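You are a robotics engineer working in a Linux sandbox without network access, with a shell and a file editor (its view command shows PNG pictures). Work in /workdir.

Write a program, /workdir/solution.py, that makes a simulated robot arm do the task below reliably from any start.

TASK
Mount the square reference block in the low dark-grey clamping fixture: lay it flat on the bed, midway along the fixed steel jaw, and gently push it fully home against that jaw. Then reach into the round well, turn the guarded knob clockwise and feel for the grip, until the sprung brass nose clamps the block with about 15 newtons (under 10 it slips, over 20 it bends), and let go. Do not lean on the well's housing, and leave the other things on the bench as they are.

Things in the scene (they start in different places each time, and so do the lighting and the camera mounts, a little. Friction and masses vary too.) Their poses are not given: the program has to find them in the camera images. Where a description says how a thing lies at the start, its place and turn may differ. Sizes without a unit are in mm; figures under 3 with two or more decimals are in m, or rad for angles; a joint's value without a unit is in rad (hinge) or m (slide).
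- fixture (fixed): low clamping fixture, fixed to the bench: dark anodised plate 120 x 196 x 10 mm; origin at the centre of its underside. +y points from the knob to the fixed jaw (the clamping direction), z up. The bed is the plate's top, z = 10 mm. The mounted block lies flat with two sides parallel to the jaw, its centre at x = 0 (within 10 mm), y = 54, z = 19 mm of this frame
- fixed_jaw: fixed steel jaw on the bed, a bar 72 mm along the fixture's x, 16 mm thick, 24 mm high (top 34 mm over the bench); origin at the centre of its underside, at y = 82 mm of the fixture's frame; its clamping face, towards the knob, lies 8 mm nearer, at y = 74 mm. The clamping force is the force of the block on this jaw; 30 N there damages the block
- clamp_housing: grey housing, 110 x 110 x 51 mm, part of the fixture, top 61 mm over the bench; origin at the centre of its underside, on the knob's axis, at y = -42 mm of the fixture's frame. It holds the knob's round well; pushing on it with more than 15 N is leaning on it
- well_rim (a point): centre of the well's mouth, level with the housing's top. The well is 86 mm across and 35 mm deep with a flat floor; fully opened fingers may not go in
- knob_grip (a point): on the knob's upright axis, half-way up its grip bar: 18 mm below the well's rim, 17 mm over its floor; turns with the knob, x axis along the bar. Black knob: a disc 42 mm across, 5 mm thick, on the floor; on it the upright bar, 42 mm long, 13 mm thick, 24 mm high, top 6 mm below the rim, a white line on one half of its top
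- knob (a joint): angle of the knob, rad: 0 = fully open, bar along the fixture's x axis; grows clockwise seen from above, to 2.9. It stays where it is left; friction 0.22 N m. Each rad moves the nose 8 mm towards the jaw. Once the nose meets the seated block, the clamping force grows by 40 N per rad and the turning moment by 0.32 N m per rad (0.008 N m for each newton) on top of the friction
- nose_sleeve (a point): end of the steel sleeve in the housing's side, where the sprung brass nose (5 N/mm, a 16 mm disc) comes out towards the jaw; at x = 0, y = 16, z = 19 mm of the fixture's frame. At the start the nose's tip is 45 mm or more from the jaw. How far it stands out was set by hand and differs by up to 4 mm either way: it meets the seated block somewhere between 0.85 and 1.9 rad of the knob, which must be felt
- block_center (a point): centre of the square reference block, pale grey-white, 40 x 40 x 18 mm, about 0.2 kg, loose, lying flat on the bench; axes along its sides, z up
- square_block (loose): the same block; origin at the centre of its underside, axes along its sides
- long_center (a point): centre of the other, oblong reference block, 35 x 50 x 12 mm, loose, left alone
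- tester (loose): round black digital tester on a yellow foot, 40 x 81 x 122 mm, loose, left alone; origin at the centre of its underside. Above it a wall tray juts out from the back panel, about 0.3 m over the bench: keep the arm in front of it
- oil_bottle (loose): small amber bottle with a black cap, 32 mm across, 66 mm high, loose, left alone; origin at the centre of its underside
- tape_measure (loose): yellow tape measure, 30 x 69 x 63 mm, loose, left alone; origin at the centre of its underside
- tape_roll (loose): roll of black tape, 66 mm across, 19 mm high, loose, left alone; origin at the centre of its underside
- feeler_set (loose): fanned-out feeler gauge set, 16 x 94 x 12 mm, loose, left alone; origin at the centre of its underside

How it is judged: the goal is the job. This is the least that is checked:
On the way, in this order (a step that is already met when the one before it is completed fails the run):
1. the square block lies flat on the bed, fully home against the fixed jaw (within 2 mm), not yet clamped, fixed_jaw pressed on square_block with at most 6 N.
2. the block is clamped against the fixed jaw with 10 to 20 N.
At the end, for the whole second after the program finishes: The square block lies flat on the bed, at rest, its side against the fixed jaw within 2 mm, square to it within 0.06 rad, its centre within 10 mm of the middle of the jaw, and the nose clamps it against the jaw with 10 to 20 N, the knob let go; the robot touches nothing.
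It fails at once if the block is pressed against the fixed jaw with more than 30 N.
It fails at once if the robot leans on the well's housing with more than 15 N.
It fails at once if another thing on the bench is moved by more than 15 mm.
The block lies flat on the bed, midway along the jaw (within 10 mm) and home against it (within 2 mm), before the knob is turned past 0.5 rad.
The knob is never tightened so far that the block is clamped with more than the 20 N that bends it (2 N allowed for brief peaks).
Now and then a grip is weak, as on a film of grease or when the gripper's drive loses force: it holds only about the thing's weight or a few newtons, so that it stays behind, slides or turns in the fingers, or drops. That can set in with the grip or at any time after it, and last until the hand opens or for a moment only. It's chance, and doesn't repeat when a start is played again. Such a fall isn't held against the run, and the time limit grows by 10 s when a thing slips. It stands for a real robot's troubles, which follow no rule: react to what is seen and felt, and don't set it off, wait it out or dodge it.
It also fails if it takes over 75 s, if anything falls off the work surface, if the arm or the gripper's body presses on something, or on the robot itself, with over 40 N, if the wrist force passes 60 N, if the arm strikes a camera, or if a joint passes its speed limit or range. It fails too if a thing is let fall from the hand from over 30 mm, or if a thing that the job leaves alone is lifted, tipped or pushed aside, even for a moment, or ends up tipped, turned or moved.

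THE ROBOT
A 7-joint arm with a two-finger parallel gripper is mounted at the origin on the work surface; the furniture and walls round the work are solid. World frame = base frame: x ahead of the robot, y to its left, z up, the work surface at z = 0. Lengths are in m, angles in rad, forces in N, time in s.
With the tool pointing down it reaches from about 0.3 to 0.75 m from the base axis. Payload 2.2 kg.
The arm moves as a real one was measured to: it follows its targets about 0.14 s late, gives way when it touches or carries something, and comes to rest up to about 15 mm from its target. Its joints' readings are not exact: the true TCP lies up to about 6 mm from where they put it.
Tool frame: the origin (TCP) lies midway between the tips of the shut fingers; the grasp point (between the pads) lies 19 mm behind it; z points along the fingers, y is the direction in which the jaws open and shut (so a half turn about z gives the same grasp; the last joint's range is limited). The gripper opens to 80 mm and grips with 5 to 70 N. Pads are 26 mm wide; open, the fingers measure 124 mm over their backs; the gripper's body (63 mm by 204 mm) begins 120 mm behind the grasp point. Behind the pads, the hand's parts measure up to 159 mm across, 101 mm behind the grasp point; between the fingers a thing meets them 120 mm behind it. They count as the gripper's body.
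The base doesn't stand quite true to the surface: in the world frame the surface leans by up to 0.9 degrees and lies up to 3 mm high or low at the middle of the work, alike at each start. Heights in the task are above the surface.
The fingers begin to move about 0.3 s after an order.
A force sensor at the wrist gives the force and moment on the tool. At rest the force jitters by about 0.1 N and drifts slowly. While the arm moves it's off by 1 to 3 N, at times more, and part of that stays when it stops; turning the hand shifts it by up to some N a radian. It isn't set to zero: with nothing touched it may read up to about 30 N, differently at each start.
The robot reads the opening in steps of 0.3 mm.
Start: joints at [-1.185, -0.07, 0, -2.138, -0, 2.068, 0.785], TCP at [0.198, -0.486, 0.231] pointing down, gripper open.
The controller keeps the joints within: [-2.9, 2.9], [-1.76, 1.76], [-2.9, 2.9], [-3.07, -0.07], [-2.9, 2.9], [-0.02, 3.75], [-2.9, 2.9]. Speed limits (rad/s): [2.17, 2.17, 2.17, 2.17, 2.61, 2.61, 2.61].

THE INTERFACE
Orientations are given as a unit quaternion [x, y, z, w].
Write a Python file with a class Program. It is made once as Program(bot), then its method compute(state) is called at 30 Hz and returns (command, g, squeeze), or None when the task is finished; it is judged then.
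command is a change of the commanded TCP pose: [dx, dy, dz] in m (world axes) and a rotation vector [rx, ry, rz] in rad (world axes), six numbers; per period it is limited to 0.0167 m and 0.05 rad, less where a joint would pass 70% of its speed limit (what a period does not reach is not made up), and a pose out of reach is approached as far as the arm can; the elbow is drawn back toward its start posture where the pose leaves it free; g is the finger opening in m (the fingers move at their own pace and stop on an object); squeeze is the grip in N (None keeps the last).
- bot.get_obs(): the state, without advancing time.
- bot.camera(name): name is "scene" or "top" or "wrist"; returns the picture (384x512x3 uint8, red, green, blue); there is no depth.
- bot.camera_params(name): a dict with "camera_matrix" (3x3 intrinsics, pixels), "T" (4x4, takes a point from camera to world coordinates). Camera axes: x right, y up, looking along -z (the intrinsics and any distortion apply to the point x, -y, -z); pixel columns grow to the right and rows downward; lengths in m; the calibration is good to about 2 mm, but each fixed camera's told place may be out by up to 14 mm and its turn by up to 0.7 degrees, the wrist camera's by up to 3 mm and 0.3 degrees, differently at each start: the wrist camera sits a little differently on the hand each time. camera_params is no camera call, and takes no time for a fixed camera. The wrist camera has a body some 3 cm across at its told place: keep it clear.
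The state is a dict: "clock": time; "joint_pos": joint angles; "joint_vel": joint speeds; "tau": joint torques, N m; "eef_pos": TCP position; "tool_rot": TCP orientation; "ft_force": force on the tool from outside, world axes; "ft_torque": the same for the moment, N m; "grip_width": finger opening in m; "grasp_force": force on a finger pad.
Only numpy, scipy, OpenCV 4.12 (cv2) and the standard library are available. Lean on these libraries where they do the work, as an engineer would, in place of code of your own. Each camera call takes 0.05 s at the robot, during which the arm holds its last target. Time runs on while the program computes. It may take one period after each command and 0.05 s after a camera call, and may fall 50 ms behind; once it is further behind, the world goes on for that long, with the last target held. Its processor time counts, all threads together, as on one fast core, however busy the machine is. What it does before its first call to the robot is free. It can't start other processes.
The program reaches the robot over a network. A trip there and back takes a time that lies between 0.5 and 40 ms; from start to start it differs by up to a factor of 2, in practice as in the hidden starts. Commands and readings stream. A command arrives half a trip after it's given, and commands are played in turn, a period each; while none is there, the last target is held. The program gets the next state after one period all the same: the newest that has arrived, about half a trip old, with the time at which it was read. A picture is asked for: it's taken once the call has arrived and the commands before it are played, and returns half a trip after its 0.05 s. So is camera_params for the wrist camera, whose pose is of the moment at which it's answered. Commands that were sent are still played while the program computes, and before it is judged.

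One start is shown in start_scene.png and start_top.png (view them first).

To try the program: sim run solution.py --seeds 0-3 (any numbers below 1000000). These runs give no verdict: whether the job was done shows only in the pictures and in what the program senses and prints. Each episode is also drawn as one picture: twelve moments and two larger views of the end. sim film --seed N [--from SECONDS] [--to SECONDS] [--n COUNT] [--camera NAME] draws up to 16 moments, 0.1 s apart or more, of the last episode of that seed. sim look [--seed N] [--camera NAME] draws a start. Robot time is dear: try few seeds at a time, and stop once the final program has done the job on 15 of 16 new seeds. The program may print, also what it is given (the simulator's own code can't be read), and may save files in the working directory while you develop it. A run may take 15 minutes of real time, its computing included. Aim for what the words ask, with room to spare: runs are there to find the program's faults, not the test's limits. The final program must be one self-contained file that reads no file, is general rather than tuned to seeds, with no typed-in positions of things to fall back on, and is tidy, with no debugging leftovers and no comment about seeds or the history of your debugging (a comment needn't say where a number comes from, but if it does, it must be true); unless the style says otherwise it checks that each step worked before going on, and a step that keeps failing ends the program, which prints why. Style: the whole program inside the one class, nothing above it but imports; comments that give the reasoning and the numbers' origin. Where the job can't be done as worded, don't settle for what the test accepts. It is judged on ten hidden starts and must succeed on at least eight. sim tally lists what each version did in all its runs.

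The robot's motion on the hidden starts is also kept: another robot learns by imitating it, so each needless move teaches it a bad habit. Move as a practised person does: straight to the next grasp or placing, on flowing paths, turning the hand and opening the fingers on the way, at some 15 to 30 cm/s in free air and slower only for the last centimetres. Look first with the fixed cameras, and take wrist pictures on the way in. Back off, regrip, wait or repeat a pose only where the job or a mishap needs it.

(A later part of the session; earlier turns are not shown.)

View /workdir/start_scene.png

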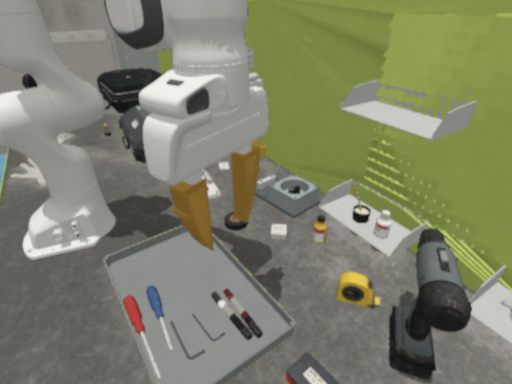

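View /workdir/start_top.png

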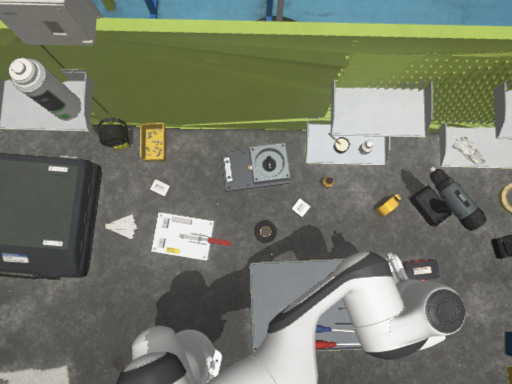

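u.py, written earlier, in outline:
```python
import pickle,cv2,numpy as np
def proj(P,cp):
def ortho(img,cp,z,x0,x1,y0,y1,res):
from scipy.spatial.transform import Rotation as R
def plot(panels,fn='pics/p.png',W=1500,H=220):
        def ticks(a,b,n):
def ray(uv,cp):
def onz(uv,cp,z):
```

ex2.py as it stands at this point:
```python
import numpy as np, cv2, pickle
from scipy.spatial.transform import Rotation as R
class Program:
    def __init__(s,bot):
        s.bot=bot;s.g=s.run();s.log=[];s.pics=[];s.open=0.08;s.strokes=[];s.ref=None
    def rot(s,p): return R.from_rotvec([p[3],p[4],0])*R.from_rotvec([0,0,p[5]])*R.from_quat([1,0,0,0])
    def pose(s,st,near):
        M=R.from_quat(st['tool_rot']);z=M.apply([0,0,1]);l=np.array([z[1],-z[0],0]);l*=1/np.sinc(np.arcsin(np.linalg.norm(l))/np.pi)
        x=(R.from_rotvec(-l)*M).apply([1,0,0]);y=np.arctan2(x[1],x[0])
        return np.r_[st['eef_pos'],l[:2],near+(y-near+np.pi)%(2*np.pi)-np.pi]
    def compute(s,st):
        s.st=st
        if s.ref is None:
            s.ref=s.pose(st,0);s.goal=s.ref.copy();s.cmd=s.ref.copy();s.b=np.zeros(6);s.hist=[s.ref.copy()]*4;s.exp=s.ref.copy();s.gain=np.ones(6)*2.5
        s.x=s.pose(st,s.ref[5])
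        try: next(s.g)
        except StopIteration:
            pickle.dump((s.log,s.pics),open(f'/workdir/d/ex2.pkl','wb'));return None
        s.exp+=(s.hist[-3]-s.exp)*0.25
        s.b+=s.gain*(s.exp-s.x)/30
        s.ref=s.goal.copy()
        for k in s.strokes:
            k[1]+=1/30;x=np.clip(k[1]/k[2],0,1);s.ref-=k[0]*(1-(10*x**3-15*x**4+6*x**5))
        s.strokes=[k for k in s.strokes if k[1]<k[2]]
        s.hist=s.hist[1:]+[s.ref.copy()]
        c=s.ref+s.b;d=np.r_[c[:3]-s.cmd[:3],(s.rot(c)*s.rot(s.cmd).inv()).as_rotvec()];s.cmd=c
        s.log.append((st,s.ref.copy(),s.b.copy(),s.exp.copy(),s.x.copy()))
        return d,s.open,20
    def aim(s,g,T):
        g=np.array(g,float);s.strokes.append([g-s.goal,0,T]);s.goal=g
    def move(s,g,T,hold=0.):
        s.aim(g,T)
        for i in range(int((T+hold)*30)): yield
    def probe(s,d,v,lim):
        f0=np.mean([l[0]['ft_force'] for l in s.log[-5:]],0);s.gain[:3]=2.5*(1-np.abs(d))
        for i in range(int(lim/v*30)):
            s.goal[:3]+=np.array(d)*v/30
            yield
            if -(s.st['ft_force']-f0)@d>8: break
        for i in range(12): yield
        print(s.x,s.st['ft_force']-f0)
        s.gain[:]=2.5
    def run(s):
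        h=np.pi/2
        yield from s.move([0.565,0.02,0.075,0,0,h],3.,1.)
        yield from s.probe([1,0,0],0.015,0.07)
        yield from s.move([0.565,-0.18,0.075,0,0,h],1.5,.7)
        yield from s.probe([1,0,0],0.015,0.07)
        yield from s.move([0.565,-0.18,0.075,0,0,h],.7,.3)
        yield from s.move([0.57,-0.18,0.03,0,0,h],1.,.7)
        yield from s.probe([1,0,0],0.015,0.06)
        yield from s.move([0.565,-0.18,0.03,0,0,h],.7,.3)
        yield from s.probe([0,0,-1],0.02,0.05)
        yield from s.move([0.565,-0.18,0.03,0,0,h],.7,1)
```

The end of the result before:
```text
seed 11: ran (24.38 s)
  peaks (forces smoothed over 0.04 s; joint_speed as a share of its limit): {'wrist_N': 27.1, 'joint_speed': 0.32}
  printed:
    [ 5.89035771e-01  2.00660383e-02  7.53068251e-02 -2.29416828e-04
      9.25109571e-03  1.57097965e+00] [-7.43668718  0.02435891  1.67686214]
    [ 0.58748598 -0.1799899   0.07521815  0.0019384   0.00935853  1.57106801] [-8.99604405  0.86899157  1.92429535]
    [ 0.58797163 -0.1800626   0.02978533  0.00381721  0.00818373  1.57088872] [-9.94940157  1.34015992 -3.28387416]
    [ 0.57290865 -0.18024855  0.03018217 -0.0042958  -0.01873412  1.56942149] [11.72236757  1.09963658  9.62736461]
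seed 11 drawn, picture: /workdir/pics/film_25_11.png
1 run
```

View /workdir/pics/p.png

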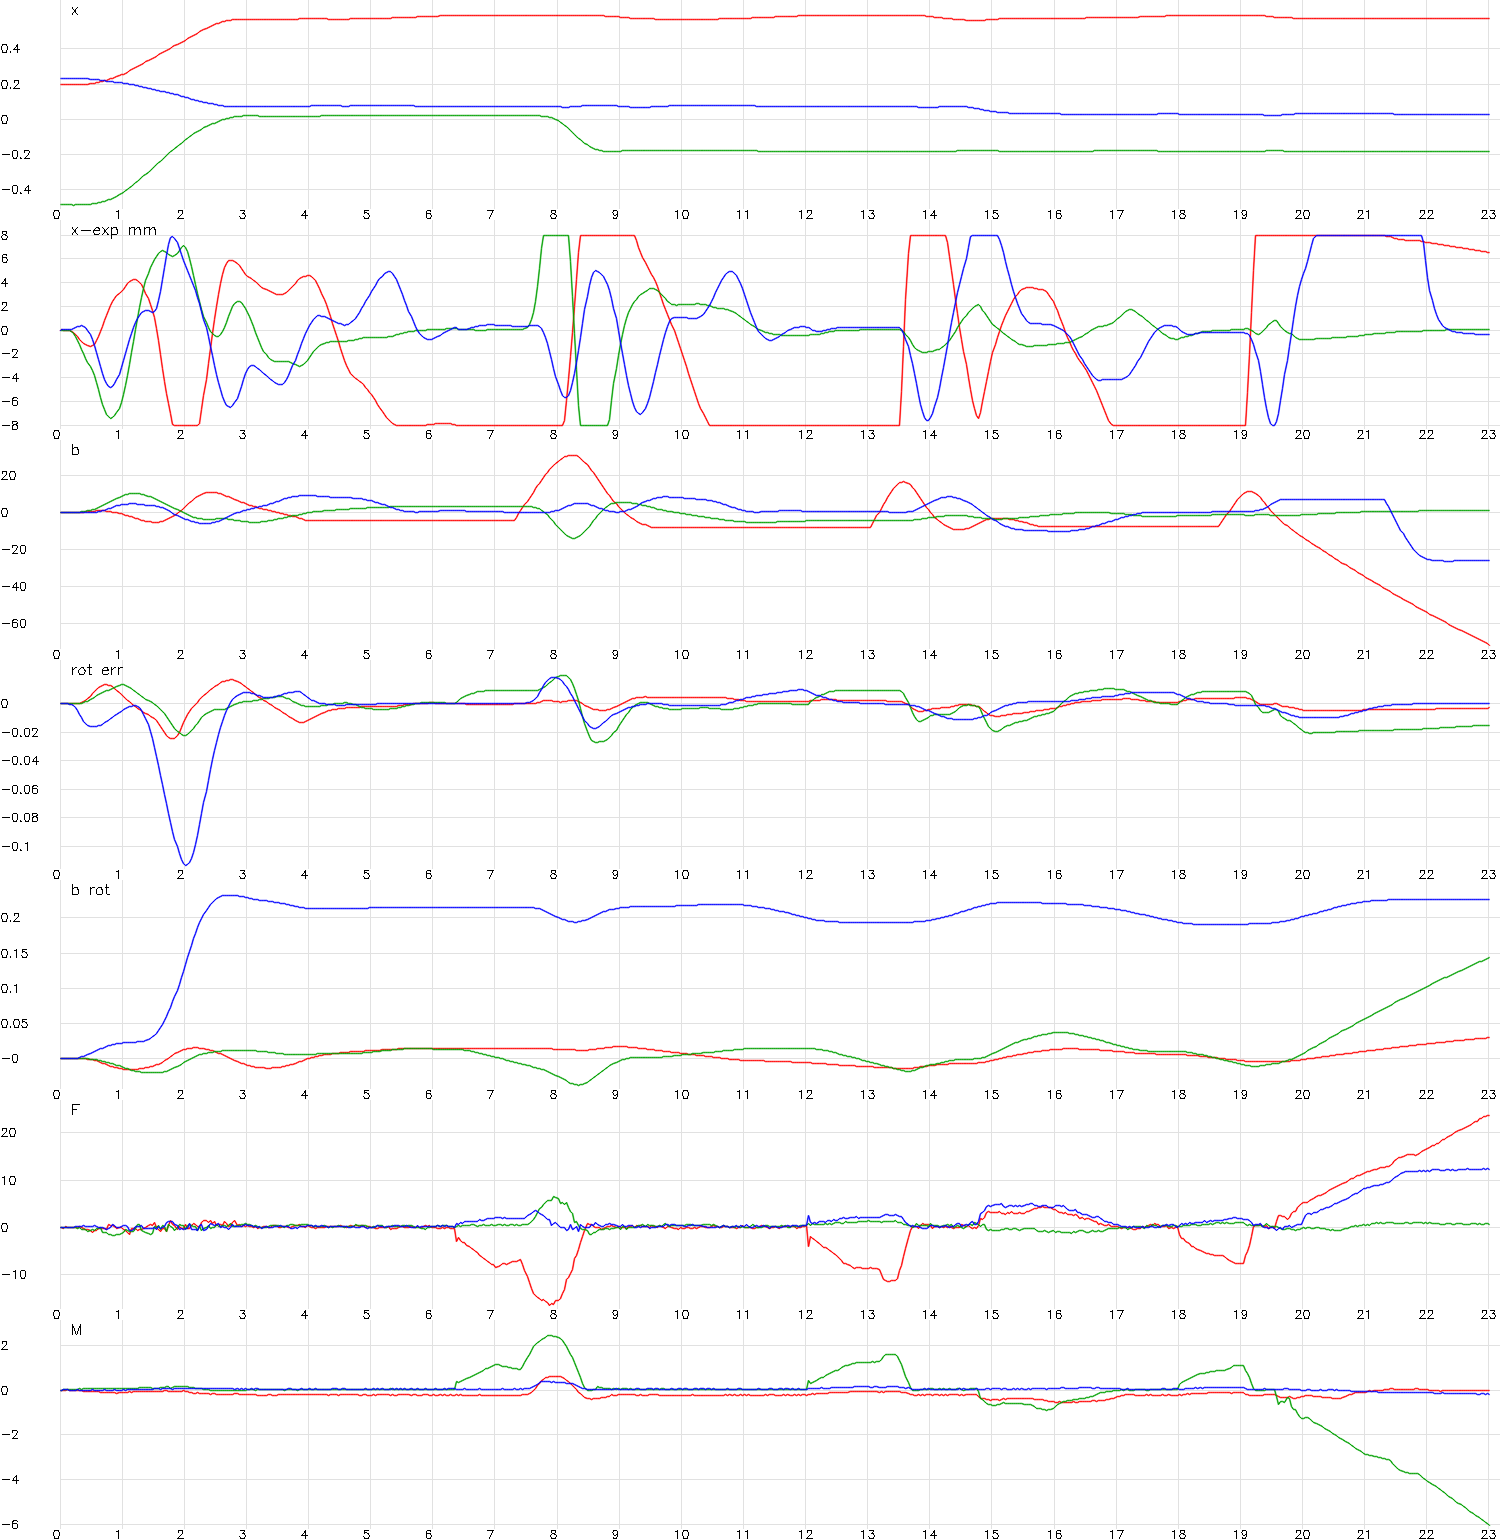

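```bash
cd /workdir; cat >> u.py <<'E'
DH=[(0,.333,0),(0,0,-np.pi/2),(0,.316,np.pi/2),(.0825,0,np.pi/2),(-.0825,.384,-np.pi/2),(0,0,np.pi/2),(.088,0,np.pi/2)]
def fk(q,L=0.3104):
    T=np.eye(4);Z=[];O=[]
    for (a,d,al),t in zip(DH,q):
        ca,sa,c,s=np.cos(al),np.sin(al),np.cos(t),np.sin(t)
        T=T@np.array([[c,-s,0,a],[s*ca,c*ca,-sa,-d*sa],[s*sa,c*sa,ca,d*ca],[0,0,0,1]]);Z.append(T[:3,2]);O.append(T[:3,3])
    p=T[:3,3]+L*T[:3,2];Z=np.array(Z);O=np.array(O)
    return p,np.vstack([np.cross(Z,p-O).T,Z.T]),T
E
python3 - <<'E'
from u import *
from scipy.optimize import least_squares
log,pics=pickle.load(open('d/ex2.pkl','rb'))
t=np.array([l[0]['clock'] for l in log]);A=lambda i:np.array([l[i] for l in log])
G=lambda k:np.array([l[0][k] for l in log])
q=G('joint_pos');qd=G('joint_vel')
for i in (0,100,300): p,J,T=fk(q[i],0);print(T[:3,:3].T@(G('eef_pos')[i]-p))
cmd=A(1)+A(2);x=A(4)
Js=np.array([fk(a)[1] for a in q])
plot([('qd',t,np.clip(qd,-.08,.08)),('tau',t,G('tau')-G('tau')[100]),('cmd-x',t,(cmd-x)[:,:3]*1e3),('cmd-x',t,(cmd-x)[:,3:]-[0,0,.21]),('q',t,q-q[100])],H=300)
E
```

View /workdir/pics/p.png

```text
[-0.     -0.      0.3123]
[ 0.     -0.      0.3123]
[ 0.     -0.      0.3123]
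```

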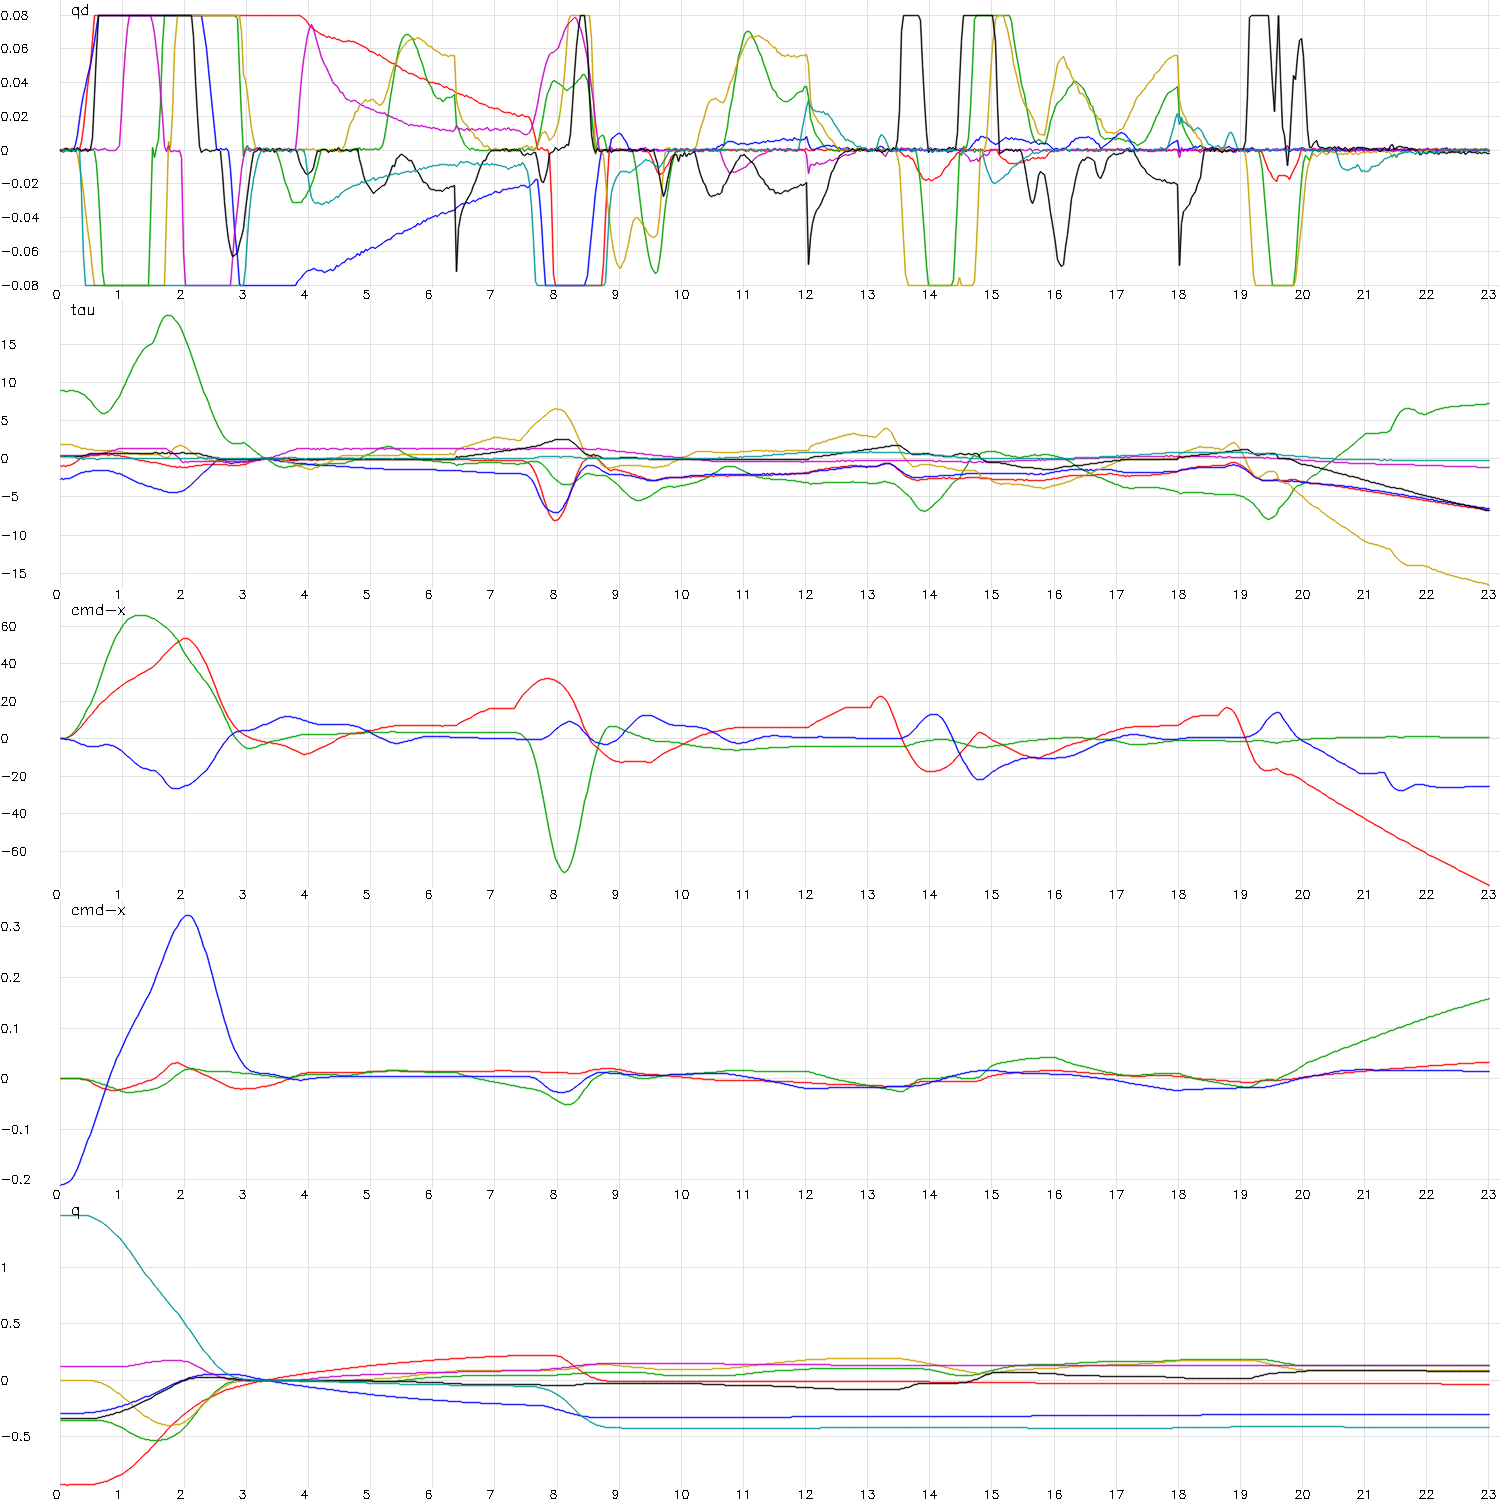

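```bash
cd /workdir; cat > ident.py <<'E'
from u import *
log,pics=pickle.load(open('d/ex2.pkl','rb'))
t=np.array([l[0]['clock'] for l in log]);A=lambda i:np.array([l[i] for l in log])
G=lambda k:np.array([l[0][k] for l in log])
q=G('joint_pos');qd=G('joint_vel');tau=G('tau');F=G('ft_force')-G('ft_force')[0]
cmd=A(1)+A(2)
# remove the yaw lost to the step limit
dy=np.diff(cmd[:,5],prepend=cmd[0,5]);cmd[:,5]=cmd[0,5]+np.cumsum(np.clip(dy,-.05,.05))
x=A(4)
def frames(q):
    T=np.eye(4);o=[]
    for (a,d,al),t in zip(DH,q):
        ca,sa,c,s=np.cos(al),np.sin(al),np.cos(t),np.sin(t)
        T=T@np.array([[c,-s,0,a],[s*ca,c*ca,-sa,-d*sa],[s*sa,c*sa,ca,d*ca],[0,0,0,1]]);o.append(T)
    return o
def greg(q):
    Ts=frames(q);Y=np.zeros((7,28));g=np.array([0,0,9.81])
    for l in range(7):
        for j in range(l+1):
            z=Ts[j][:3,2];Y[j,4*l]=z@np.cross(Ts[l][:3,3]-Ts[j][:3,3],g)
            for k in range(3): Y[j,4*l+1+k]=z@np.cross(Ts[l][:3,k],g)
    return Y
Js=np.array([fk(a,.3123)[1] for a in q]);Yg=np.array([greg(a) for a in q])
for d in (0.03,0.05,0.067,0.083,0.1,0.12,0.14):
    c=np.stack([np.interp(t-d,t,cmd[:,i]) for i in range(6)],1);e=c-x
    rows=[];y=[]
    for i in range(len(t)):
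        J=Js[i];dq=np.linalg.pinv(J)@e[i];v=J@qd[i]
        rows.append(np.c_[J[:3].T@e[i,:3],J[3:].T@e[i,3:],-J[:3].T@v[:3],-J[3:].T@v[3:],np.diag(dq),-np.diag(qd[i]),Yg[i]]);y.append(tau[i])
    M=np.vstack(rows);y=np.concatenate(y);p=np.linalg.lstsq(M,y,rcond=1e-7)[0]
    print(d,(M@p-y).reshape(-1,7).std(0));print(p[:4],p[4:11],p[11:18])
E
python3 ident.py
```

```text
0.03 [0.6955 0.437  0.5111 0.3137 0.3532 0.601  0.2005]
[312.7314  -7.6798  50.5783  -0.843 ] [ 28.7162  43.4135 -37.5719   8.3376  50.1249  11.2579  21.089 ] [  1.042    9.2526 -13.3428   3.1586   5.1134  -1.2596   3.1188]
0.05 [0.6831 0.3808 0.5119 0.2639 0.3219 0.5806 0.1921]
[315.1665  -7.412   47.2234  -0.6027] [ 37.8319  44.9084 -36.5523   8.5307  50.2945   9.2398  21.4884] [  0.9989   9.2043 -14.7026   2.7811   4.0436  -1.8969   2.7041]
0.067 [0.6784 0.3438 0.5186 0.241  0.2981 0.5638 0.1853]
[316.3026  -7.0406  44.0404  -0.3903] [ 46.0743  45.9261 -35.6437   8.689   50.2731   7.4459  21.6544] [  0.851    9.0524 -15.7474   2.4393   3.1042  -2.4075   2.3155]
0.083 [0.6789 0.3243 0.5283 0.2408 0.2805 0.5491 0.1807]
[316.7515  -6.6975  40.5828  -0.2045] [ 53.4206  46.6495 -35.0627   8.8627  50.1922   5.9485  21.6997] [  0.5606   8.766  -16.4829   2.1284   2.2167  -2.8031   1.927 ]
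0.1 [0.6855 0.3189 0.543  0.2616 0.2645 0.5346 0.1764]
[316.6005  -6.2706  36.718   -0.0166] [ 61.4258  47.1533 -34.2952   9.034   50.0025   4.393   21.6419] [  0.1193   8.3753 -17.1427   1.7857   1.268   -3.1747   1.5047]
0.12 [0.6979 0.3342 0.5623 0.305  0.2512 0.5199 0.1737]
[315.9321  -5.8603  31.6919   0.1746] [ 69.9287  47.4304 -33.642    9.2572  49.757    2.9516  21.5123] [ -0.6264   7.7474 -17.5618   1.4015   0.1664  -3.4826   1.0046]
0.14 [0.7165 0.3666 0.5843 0.3605 0.2415 0.5077 0.1725]
[314.8521  -5.5159  26.406    0.3395] [ 77.7878  47.357  -32.8818   9.4598  49.4682   1.7984  21.3433] [ -1.5907   7.0071 -17.7361   1.0197  -0.9228  -3.698    0.5128]
```

```bash
cd /workdir; sed -i '/^for d in/,$d' ident.py; cat > id2.py <<'E'
from ident import *
from scipy.optimize import least_squares
sel=np.nonzero(t>3)[0]
Jp=np.array([np.linalg.pinv(J) for J in Js]);N=np.array([np.linalg.svd(J)[2][-1] for J in Js])
def res(p,full=False):
    d=p[0];off=p[1:7];Kq=p[7:14];D=p[14:21];kx,kr,dx,dr=p[21:25]
    c=np.stack([np.interp(t-d,t,cmd[:,i]) for i in range(6)],1);e=(c-x+off)
    v=np.einsum('nij,nj->ni',Js,qd)
    w=e*np.repeat([kx,kr],3)-v*np.repeat([dx,dr],3)
    r=tau-np.einsum('nij,ni->nj',Js,w)-Kq*np.einsum('nij,nj->ni',Jp,e)+D*qd
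    n=N*Kq;n/=np.linalg.norm(n,axis=1,keepdims=True);P=np.eye(7)-n[:,:,None]*n[:,None,:]
    r=np.einsum('nij,nj->ni',P,r)[sel].ravel();Y=(P@Yg)[sel].reshape(-1,28)
    g=np.linalg.lstsq(Y,r,rcond=1e-4)[0]
    return r-Y@g
p0=np.r_[.08,np.zeros(6),40,30,50,25,35,25,10,4,6,5,5,3,2,1,400,15,37,2]
s=least_squares(res,p0,x_scale=np.r_[.01,np.ones(6)*.002,np.ones(7)*5,np.ones(7),50,3,5,.5],max_nfev=40)
p=s.x;print(p[0],p[1:7],p[7:14],p[14:21],p[21:],sep='\n');print(res(p).reshape(-1,7).std(0))
E
python3 id2.py
```

```text
0.07644687595333093
[-0.0118  0.003  -0.0222  0.029   0.0331 -0.02  ]
[     67.4205      44.1322 1112420.4199      14.9493      24.0528      -6.6686      13.8705]
[     3.7389      3.825  156688.2078      1.104      -5.9264     -6.5329      2.0224]
[262.0927   7.0876  31.1412   1.3074]
[0.2094 0.3134 0.     0.2464 0.156  0.4524 0.0619]
```

```bash
cd /workdir; python3 - <<'E'
s=open('ex2.py').read()
s=s[:s.index('    def run(s):')]+'''    def run(s):
        s.gain[:]=0
        c=np.array([0.48,-0.12,0.17,0,0,0.]);rng=np.random.default_rng(0)
        yield from s.move(c,3.,2.)
        for i in range(26):
            a=rng.choice([0.15,0.5,1.]);m=rng.random(6)<0.6
            g=s.goal.copy();g[m]=(c+a*rng.uniform(-1,1,6)*[.06,.06,.06,.08,.08,.3])[m]
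            yield from s.move(g,rng.uniform(.7,1.1),rng.choice([0,0.4]))
'''
open('ex3.py','w').write(s.replace('ex2.pkl','ex3.pkl'))
E
sim run ex3.py --seeds 11; sed -i 's/ex2.pkl/ex3.pkl/' ident.py; sed -i 's/off=p\[1:7\]/off=0/; s/t>3/t>1/' id2.py; python3 id2.py
```

```text
seed 11: ran (36.58 s)
  peaks (forces smoothed over 0.04 s; joint_speed as a share of its limit): {'wrist_N': 1.28, 'joint_speed': 0.32}
seed 11 drawn, picture: /workdir/pics/film_26_11.png
1 run
0.08468380919259905
[ -0.1194  -3.6577 -16.2389 -11.0758 -16.051    1.426 ]
[159.0642  50.2943 202.0787  31.2702  29.2486  21.7457   9.3442]
[19.0968  7.5859 23.094   6.225   3.3018  1.8505  0.9128]
[155.6775  14.707   11.443    2.0239]
[0.1694 0.2354 0.1339 0.2768 0.0888 0.088  0.0222]
```

```bash
cd /workdir; cat > id3.py <<'E'
from ident import *
from scipy.optimize import least_squares
i0=150
Jp=np.array([np.linalg.pinv(J) for J in Js]);N=np.array([np.linalg.svd(J)[2][-1] for J in Js]);N*=np.sign(N[:,2:3])
qc=q+np.einsum('nij,nj->ni',Jp,cmd-x)
from scipy.ndimage import gaussian_filter1d as gf
# command null coordinate: take q3 target smooth
s=(gf(q[:,2],6,mode='nearest')-qc[:,2])/N[:,2]
Ps=None
def sim(p):
    d=p[0];a=np.abs(p[1:8]);B=p[8:15];C=np.abs(p[15:22])+2e-4
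    c=np.stack([np.interp(t-d,t,qc[:,i]) for i in range(7)],1)
    y=q[i0].copy();v=np.zeros(7);out=[];h=1/90
    for i in range(i0,len(t)):
        out.append(y.copy())
        for k in range(3):
            cc=c[i]+(c[min(i+1,len(t)-1)]-c[i])*(k+1)/3
            u=C*v+h*(cc-y);u=np.sign(u)*np.maximum(np.abs(u)-h*a,0);v=u/(C+h*B+h*h);y=y+h*v
    return np.array(out)
def res(p): return (np.einsum('nij,nj->ni',Js[i0:],sim(p)-q[i0:])*[1,1,1,.2,.2,.2]).ravel()*1e3
p0=np.r_[.06,np.ones(7)*.008,np.ones(7)*.13,np.ones(7)*.008]
s=least_squares(res,p0,x_scale=np.abs(p0),diff_step=1e-2,max_nfev=15);p=s.x
print(p[0],p[1:8],p[8:15],p[15:],res(p).reshape(-1,6).std(0),sep='\n')
cd=np.stack([np.interp(t-.2,t,cmd[:,i]) for i in range(6)],1)
print((x-cd)[i0:].std(0)*1e3*[1,1,1,.2,.2,.2])
plot([('cmd',t[i0:],cmd[i0:,:3]-cmd[i0,:3]),('x-delayed',t[i0:],(x-cd)[i0:,:3]*1e3),('res',t[i0:],res(p).reshape(-1,6)[:,:3]),('res',t[i0:],res(p).reshape(-1,6)[:,3:])],H=300)
E
python3 id3.py
```

View /workdir/pics/p.png

```text
0.08736389233531217
[0.0025 0.0064 0.0032 0.0071 0.0177 0.0054 0.0179]
[0.1405 0.1805 0.1061 0.1684 0.087  0.1772 0.1096]
[-0.0013  0.0153  0.004   0.0103 -0.0008  0.0061  0.0012]
[3.3533 1.2011 2.3915 0.4995 1.5147 0.8789]
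[4.7932 3.3409 3.0251 2.0552 2.2384 2.4977]
```

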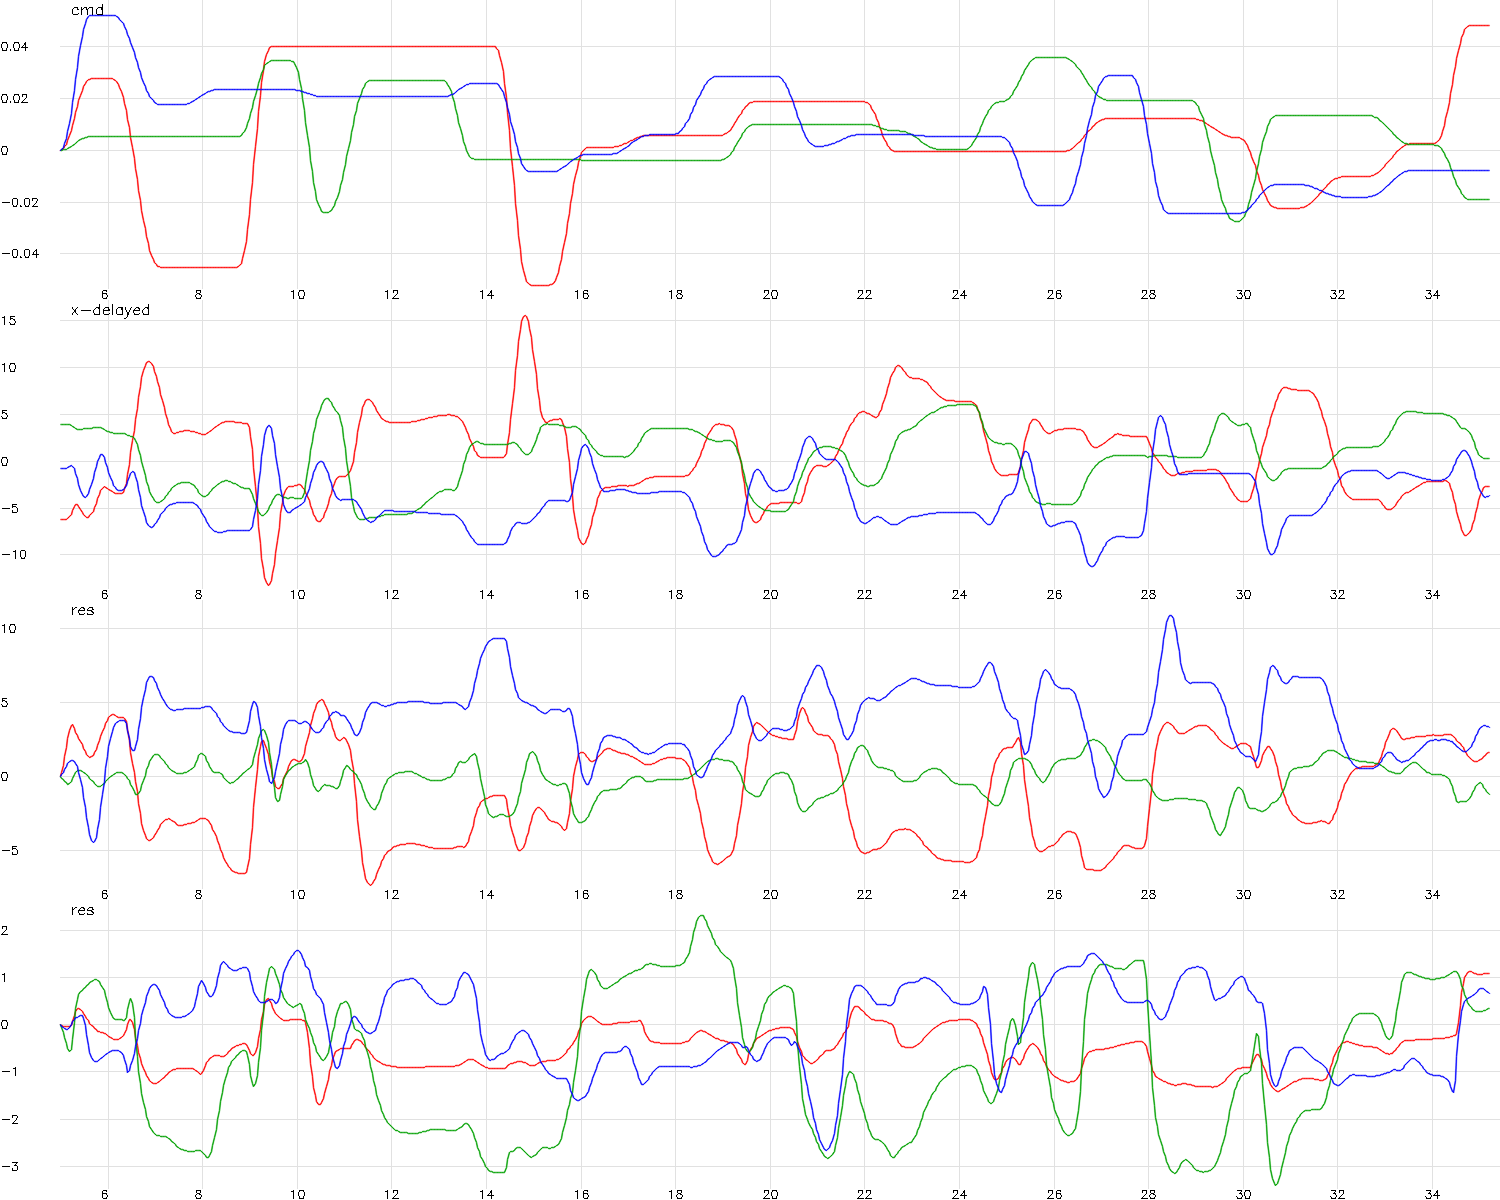

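```bash
cd /workdir; cat > plant.py <<'E'
from u import *
MS=[4.97,.647,3.23,3.59,1.23,1.67,.735+.9]
CM=np.array([(.0039,.0021,-.0476),(-.0031,-.0287,.0035),(.0275,.0393,-.0665),(-.0532,.1044,.0275),(-.012,.041,-.0384),(.06,-.0141,-.0105),(.005,0,.11)])
IN=[.02,.02,.025,.025,.025,.004,.007]
def mass(q):
    T=np.eye(4);Z=[];O=[];M=np.eye(7)*.1
    for l,((a,d,al),t) in enumerate(zip(DH,q)):
        ca,sa,c,s=np.cos(al),np.sin(al),np.cos(t),np.sin(t)
        T=T@np.array([[c,-s,0,a],[s*ca,c*ca,-sa,-d*sa],[s*sa,c*sa,ca,d*ca],[0,0,0,1]]);Z.append(T[:3,2]);O.append(T[:3,3])
        Jv=np.cross(Z,T[:3,3]+T[:3,:3]@CM[l]-np.array(O));Zz=np.array(Z)
        M[:l+1,:l+1]+=MS[l]*Jv@Jv.T+IN[l]*Zz@Zz.T
    return M
def gains(P,q):
    J=fk(q,0.107)[1];A=J[:3].T@J[:3];B=J[3:].T@J[3:];I=np.eye(7)
    K=P[:,1:8,None]*I+P[:,22,None,None]*A+P[:,23,None,None]*B
    D=P[:,8:15,None]*I+P[:,24,None,None]*A+P[:,25,None,None]*B
    return K,D
def step(P,K,D,M,y,v,fr,c,h,ext=0):
    W=np.linalg.inv(M+h*D+h*h*K)
    u=np.einsum('bij,bj->bi',W,v@M+h*(np.einsum('bij,bj->bi',K,c-y)+P[:,26:33]+fr+ext))
    for it in range(4):
        for j in range(7):
            n=np.clip(fr[:,j]-u[:,j]/(h*W[:,j,j]),-P[:,15+j],P[:,15+j]);u+=h*W[:,:,j]*(n-fr[:,j])[:,None];fr[:,j]=n
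    return y+h*u,u,fr
E
cat > id4.py <<'E'
from ident import *
from plant import *
from scipy.optimize import least_squares
from scipy.ndimage import gaussian_filter1d as gf
i0=150
Jp=np.array([np.linalg.pinv(J) for J in Js]);N=np.array([np.linalg.svd(J)[2][-1] for J in Js]);N*=np.sign(N[:,2:3])
qc=q+np.einsum('nij,nj->ni',Jp,cmd-x)
Ms=[mass(a) for a in q]
def res(P):
    c=np.array([np.stack([np.interp(t-p[0],t,qc[:,i]) for i in range(7)],1) for p in P])
    y=np.tile(q[i0],(len(P),1));v=0*y;fr=0*y;out=[]
    for i in range(i0,len(t)-1):
        out.append((y-q[i])@Js[i].T*[1,1,1,.2,.2,.2]*1e3);K,D=gains(P,q[i])
        for k in range(2): y,v,fr=step(P,K,D,Ms[i],y,v,fr,c[:,i]+(c[:,i+1]-c[:,i])*(k+1)/2,1/60)
    return np.array(out).transpose(1,0,2).reshape(len(P),-1)
p0=np.r_[.07,40,30,50,25,35,25,10,4,6,5,5,3,2,1,.6,.8,.6,.8,.6,.4,.4,400,15,37,2,np.zeros(7)]
sc=np.where(p0>0,p0,.5);p=p0.copy()
for it in range(12):
    r=res(np.vstack([p,p+np.diag(sc*.03)]));Jc=(r[1:]-r[0]).T/.03
    cand=[]
    for lam in (20,100,500,2500,1e4):
        z=p+sc*np.linalg.solve(Jc.T@Jc+(lam+10)*np.eye(len(p)),-Jc.T@r[0]-10*(p-p0)/sc);z[:26]=np.maximum(z[:26],p0[:26]*.05);cand.append(z)
    rr=res(np.array(cand));b=(rr**2).sum(1).argmin();p=cand[b]
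print(rr[b].reshape(-1,6).std(0),p[0],p[1:8],p[8:15],p[15:22],p[22:26],p[26:],sep='\n');np.save('d/plant.npy',p)
E
time python3 id4.py
```

```text
[0.3919 0.7373 0.5593 0.1512 0.1636 0.2455]
0.07871100069153925
[46.8254 18.3706 78.7792 19.327  37.8973 23.9418 10.0158]
[7.9267 3.6682 4.9174 3.5959 4.1186 2.608  1.3179]
[0.6834 1.0704 0.686  0.7547 0.8845 0.3398 0.3547]
[330.9533  12.677   37.9052   1.555 ]
[ 0.1467  0.9099  0.1166 -0.3643 -0.01   -0.0207 -0.0295]

real	0m31.672s
user	0m32.166s
sys	0m0.104s
```

```bash
cd /workdir; cat > tune.py <<'E'
from plant import *
import sys
from multiprocessing import Pool
P0=np.load('d/plant.npy')
KQ=np.array([47,18,79,19,38,24,10.]);DQ=np.array([8,3.7,5,3.6,4.1,2.6,1.3]);FR=np.array([.68,1.07,.69,.75,.88,.34,.35])
def rot(p): return R.from_rotvec([p[3],p[4],0])*R.from_rotvec([0,0,p[5]])*R.from_quat([1,0,0,0])
def tcp(q):
    p,J,T=fk(q,.3123);return p,R.from_matrix(T[:3,:3])*R.from_rotvec([0,0,-np.pi/4]),J
def pose(q,near):
    p,M,J=tcp(q);z=M.apply([0,0,1]);l=np.array([z[1],-z[0],0]);x=(R.from_rotvec(-l)*M).apply([1,0,0]);y=np.arctan2(x[1],x[0])
    return np.r_[p,l[:2],near+(y-near+np.pi)%(2*np.pi)-np.pi]
def episode(a):
    par,seed=a
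    rng=np.random.default_rng(seed);P=P0.copy();P[15:22]*=rng.uniform(.75,1.25,7);P=P[None];nd=rng.choice([2,3])
    q=np.array([-1.185,-.07,0,-2.138,0,2.068,.785]);qt=q.copy();y=q[None].copy();v=0*y;fr=0*y
    r0=pose(q,0);b=np.r_[rng.uniform(.38,.52),rng.uniform(-.4,.2),.08,0,0,rng.uniform(-.8,.8)]
    f=np.r_[rng.uniform(.47,.57),rng.uniform(-.1,.05),.075,0,0,1.57+rng.uniform(-.3,.3)]
    T1=np.linalg.norm((b-r0)[:3])/.2+.3;Z=np.eye(6)[2];T2=max(1.6,np.linalg.norm((f-b)[:3])/.2+.3)
    S=[(b-r0,0,T1),(-.076*Z,T1-.2,1.4),(np.r_[rng.uniform(-.015,.015,2),0,0,0,0],T1,.7),(.075*Z,T1+2,.8),(f-b,T1+2.3,T2),(-.06*Z,T1+2.2+T2,1.6),(np.r_[rng.uniform(-.004,.004,2),0,0,0,0],T1+2.4+T2,.6)]
    def ref(t):
        r=r0.copy()
        for d,t0,T in S: x=np.clip((t-t0)/T,0,1);r+=d*(10*x**3-15*x**4+6*x**5)
        return r
    queue=[q.copy()]*nd;bias=np.zeros(6);s=np.zeros(7);E=[];ts=np.arange(0,T1+T2+4.2,1/30);prev=q.copy();C=[]
    ki,kp,kf,kd,ka,lam,v0,al,dl=par
    for t in ts:
        q=y[0];r=ref(t);x=pose(q,r[5]);J=tcp(q)[2];Jf=fk(q,.107)[1];Jp=np.linalg.pinv(J)
        vel=(ref(t+.02)-ref(t-.02))/.04;acc=(ref(t+.02)-2*r+ref(t-.02))/.0004
        e=ref(t-dl)-x;E.append(e)
        K=np.diag(KQ)+Jf.T@(np.repeat([330,12.7],3)[:,None]*Jf);D=np.diag(DQ)+Jf.T@(np.repeat([38,1.55],3)[:,None]*Jf)
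        n=np.eye(7)-Jp@J
        qd=Jp@vel+n@v[0]
        s+=al*(np.tanh((qd+lam*Jp@e)/v0)-s)
        bias+=ki*e/30
        c=r+bias+kp*e+J@np.linalg.solve(K,kf*FR*s+kd*D@Jp@vel)+(1-kd)*0*vel+ka*acc*[1,1,1,0,0,0];C.append(c-r)
        for it in range(2):
            p,M,Jt=tcp(qt);Jq=np.linalg.pinv(Jt);qt=qt+Jq@np.r_[c[:3]-p,(rot(c)*M.inv()).as_rotvec()]
        qt=qt+(np.eye(7)-Jq@Jt)@(-np.eye(7)[2]*qt[2])*.025
        queue.append(qt.copy());cur=queue.pop(0)
        Kk,Dd=gains(P,q);Mq=mass(q)
        for k in range(2): y,v,fr=step(P,Kk,Dd,Mq,y,v,fr,(prev+(cur-prev)*(k+1)/2)[None],1/60)
        prev=cur
    E=np.array(E);w=((ts>T1+.8)&(ts<T1+1.8))|(ts>T1+T2+3.0)
    return np.abs(E[w]).max(0)*1e3,np.abs(E).max(0)*1e3,ts,E,np.array(C)
if __name__=='__main__':
  with Pool(4) as pool:
    for par in eval(sys.argv[1]):
        o=pool.map(episode,[(par,s) for s in range(8)])
        print(par,np.mean([a[0] for a in o],0).round(1),np.mean([a[1] for a in o],0).round(1))
    plot([(n,a[2],a[i][:,:3]*1e3) for a in o[:3] for n,i in(('e',3),('c',4))])
E
export OMP_NUM_THREADS=1; time python3 tune.py "[(2.5,0,0,0,0,0,.02,.5,.23),(2,0,1,1,.012,0,.02,.5,.1),(2,0,.9,1,.012,3,.02,.5,.1),(1,0,.9,1,.012,3,.02,.5,.1),(1.5,.5,.9,1,.012,3,.02,.5,.1),(1.5,.5,.9,1,.008,3,.02,.5,.1),(1.5,.5,.9,1,.012,3,.02,.5,.12),(1.5,0.3,.9,1,.012,2,.01,.5,.1)]"
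```

```text
(2.5, 0, 0, 0, 0, 0, 0.02, 0.5, 0.23) [ 4.5  3.4  7.5  8.   6.8 22.1] [ 9.2  8.4 13.  24.3 18.4 32.1]
(2, 0, 1, 1, 0.012, 0, 0.02, 0.5, 0.1) [3.3 2.  4.3 5.3 4.1 8.6] [ 6.1  5.1  7.9 11.9 11.3 33.8]
(2, 0, 0.9, 1, 0.012, 3, 0.02, 0.5, 0.1) [2.3 1.6 4.  4.1 4.4 4.3] [ 5.4  5.   7.1 11.2 10.2 33.9]
(1, 0, 0.9, 1, 0.012, 3, 0.02, 0.5, 0.1) [ 1.9  2.   3.2  4.1  3.5 10.5] [ 5.1  5.1  6.3 10.5  9.4 35.7]
(1.5, 0.5, 0.9, 1, 0.012, 3, 0.02, 0.5, 0.1) [1.4 1.7 2.4 3.2 3.2 5.9] [ 4.   3.9  6.   9.4  8.9 24.9]
(1.5, 0.5, 0.9, 1, 0.008, 3, 0.02, 0.5, 0.1) [1.6 1.8 3.3 3.2 3.5 6. ] [ 3.7  4.1  9.3  9.7  9.5 24.7]
(1.5, 0.5, 0.9, 1, 0.012, 3, 0.02, 0.5, 0.12) [1.3 1.4 2.  3.4 2.8 5.2] [ 3.7  3.9  4.8  9.2  8.8 19.7]
(1.5, 0.3, 0.9, 1, 0.012, 2, 0.01, 0.5, 0.1) [1.5 1.8 2.7 3.5 3.2 6.3] [ 4.5  4.2  6.1  9.6  8.9 27.9]

real	0m21.336s
user	1m14.056s
sys	0m0.223s
```

```bash
cd /workdir; export OMP_NUM_THREADS=1; python3 tune.py "[(2.5,.8,.9,1,.012,3,.02,.5,.12),(3,1.,.9,1,.012,3,.02,.5,.12),(3,1.,.9,1,.012,0,.02,.5,.12),(2,.6,.9,1,.014,3,.02,.5,.13),(2,.6,.8,1,.012,3,.03,.4,.12),(2,.6,1,1,.012,3,.04,.4,.12),(2,.6,.9,.85,.012,3,.02,.5,.14),(3,1.,0,1,.012,0,.02,.5,.12),(2,.6,.9,1,.012,5,.02,.5,.12),(2,.7,.9,1,.012,3,.025,.5,.12)]"
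```

View /workdir/pics/p.png

```text
(2.5, 0.8, 0.9, 1, 0.012, 3, 0.02, 0.5, 0.12) [1.1 1.1 2.  2.9 2.5 3.7] [ 3.4  3.4  5.   9.7  8.5 16.1]
(3, 1.0, 0.9, 1, 0.012, 3, 0.02, 0.5, 0.12) [1.1 1.1 2.3 2.7 2.7 3.5] [ 3.5  3.2  5.2 10.   8.5 14.6]
(3, 1.0, 0.9, 1, 0.012, 0, 0.02, 0.5, 0.12) [1.9 1.2 2.2 4.2 2.8 4.4] [ 4.2  3.1  5.2 10.5  8.8 14.9]
(2, 0.6, 0.9, 1, 0.014, 3, 0.02, 0.5, 0.13) [1.3 1.2 1.6 3.3 2.3 4.3] [ 4.   4.2  4.   9.3  8.5 18.2]
(2, 0.6, 0.8, 1, 0.012, 3, 0.03, 0.4, 0.12) [1.5 1.1 2.  3.8 2.7 5. ] [ 3.7  3.9  5.2 10.4  9.3 17.9]
(2, 0.6, 1, 1, 0.012, 3, 0.04, 0.4, 0.12) [1.6 1.2 2.4 3.8 2.8 4.9] [ 3.6  4.   5.3 10.5  9.3 17.9]
(2, 0.6, 0.9, 0.85, 0.012, 3, 0.02, 0.5, 0.14) [1.2 1.3 1.5 3.4 2.4 4.6] [ 3.9  3.7  4.4  9.3  8.  16.3]
(3, 1.0, 0, 1, 0.012, 0, 0.02, 0.5, 0.12) [1.7 1.4 2.3 5.1 4.  7. ] [ 5.1  4.2  8.1 15.3 11.8 16. ]
(2, 0.6, 0.9, 1, 0.012, 5, 0.02, 0.5, 0.12) [1.  1.2 2.  2.9 2.4 4. ] [ 3.3  3.7  4.9  9.2  8.6 18.1]
(2, 0.7, 0.9, 1, 0.012, 3, 0.025, 0.5, 0.12) [1.3 1.2 2.  3.3 2.5 4.4] [ 3.4  3.6  4.9  9.5  8.7 17.2]
```

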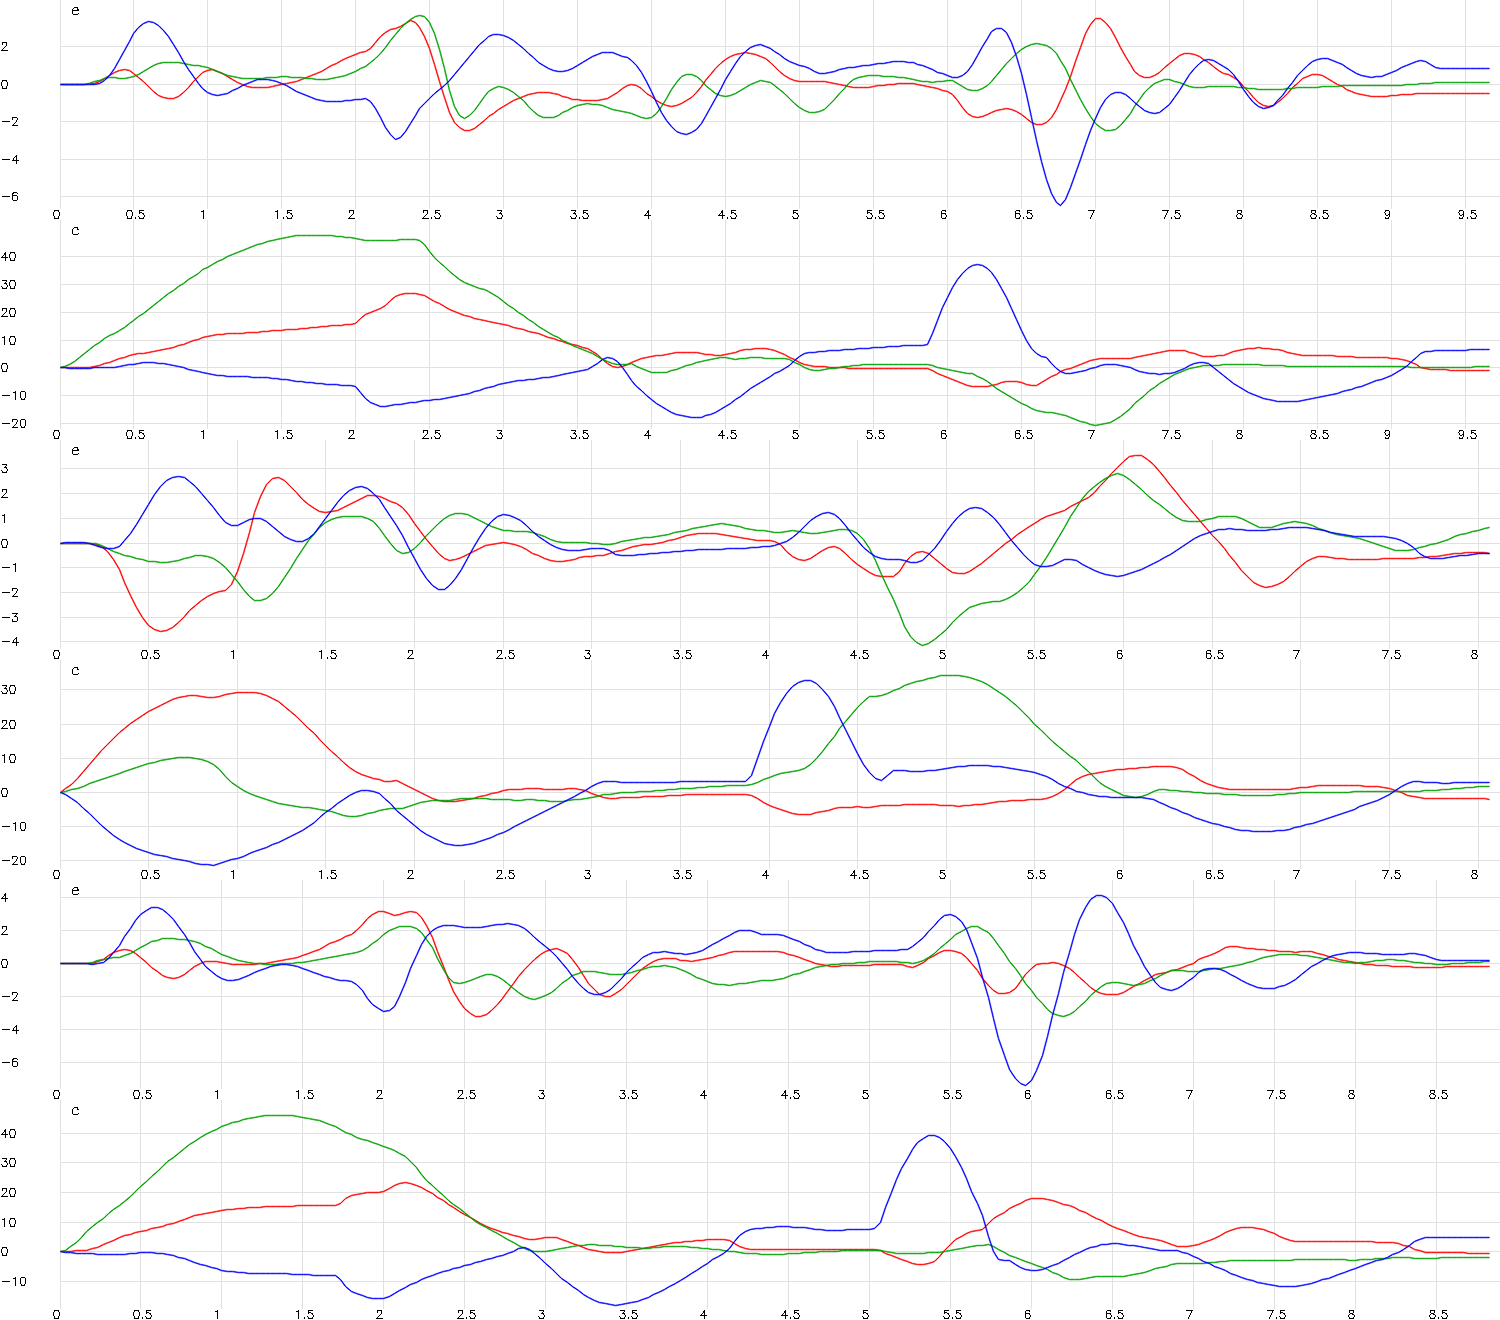

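```bash
cd /workdir; python3 - <<'E'
from u import *
D=pickle.load(open('d/start0.pkl','rb'));cp=D['wrist'][1];st=D['st']
Rt=R.from_quat(st['tool_rot']).as_matrix();T=cp['T'].copy();T[:3,3]=Rt.T@(T[:3,3]-st['eef_pos'])-[-.0002,.0011,0];T[:3,:3]=Rt.T@T[:3,:3];c={'T':T,'camera_matrix':cp['camera_matrix']}
for uv,sl,y in(((184.86,247.47),-1.6856,-.0402),((301.6,247.13),2.767,.0402)):
    for dv in (0,20,45):
        o,d=ray((uv[0]+dv/sl,uv[1]+dv),c);print('back',(o+d*(y-o[1])/d[1])*1e3)
for uv,sl,sg in(((182.86,210.76),-.3501,-1),((302.1,210.6),.3931,1)):
    for du in (0,20,40):
        o,d=ray((uv[0]+sg*du,uv[1]+sg*du*sl),c)
        for k in (0,0.1): 
            s=(0.013-k*o[2]-o[0])/(d[0]+k*d[2]);print('front',k,(o+d*s)*1e3)
E
```

```text
back [-12.8602 -40.2     -0.975 ]
back [-12.8722 -40.2    -30.5005]
back [-12.8831 -40.2    -57.1571]
back [-11.9472  40.2     -2.719 ]
back [-13.2196  40.2    -29.5622]
back [-14.4033  40.2    -54.5343]
front 0 [ 13.     -40.5398   0.7404]
front 0.1 [ 12.8858 -40.6443   1.1421]
front 0 [ 13.     -49.114  -15.1416]
front 0.1 [ 15.2322 -46.7102 -22.3219]
front 0 [ 13.     -56.4146 -28.6646]
front 0.1 [ 17.0723 -51.4672 -40.7231]
front 0 [13.     40.2219  0.8941]
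front 0.1 [12.862  40.3064  1.3798]
front 0 [ 13.      49.6626 -16.8715]
front 0.1 [ 15.4753  47.7065 -24.7529]
front 0 [ 13.      57.5517 -31.7174]
front 0.1 [ 17.4694  53.3533 -44.6937]
```

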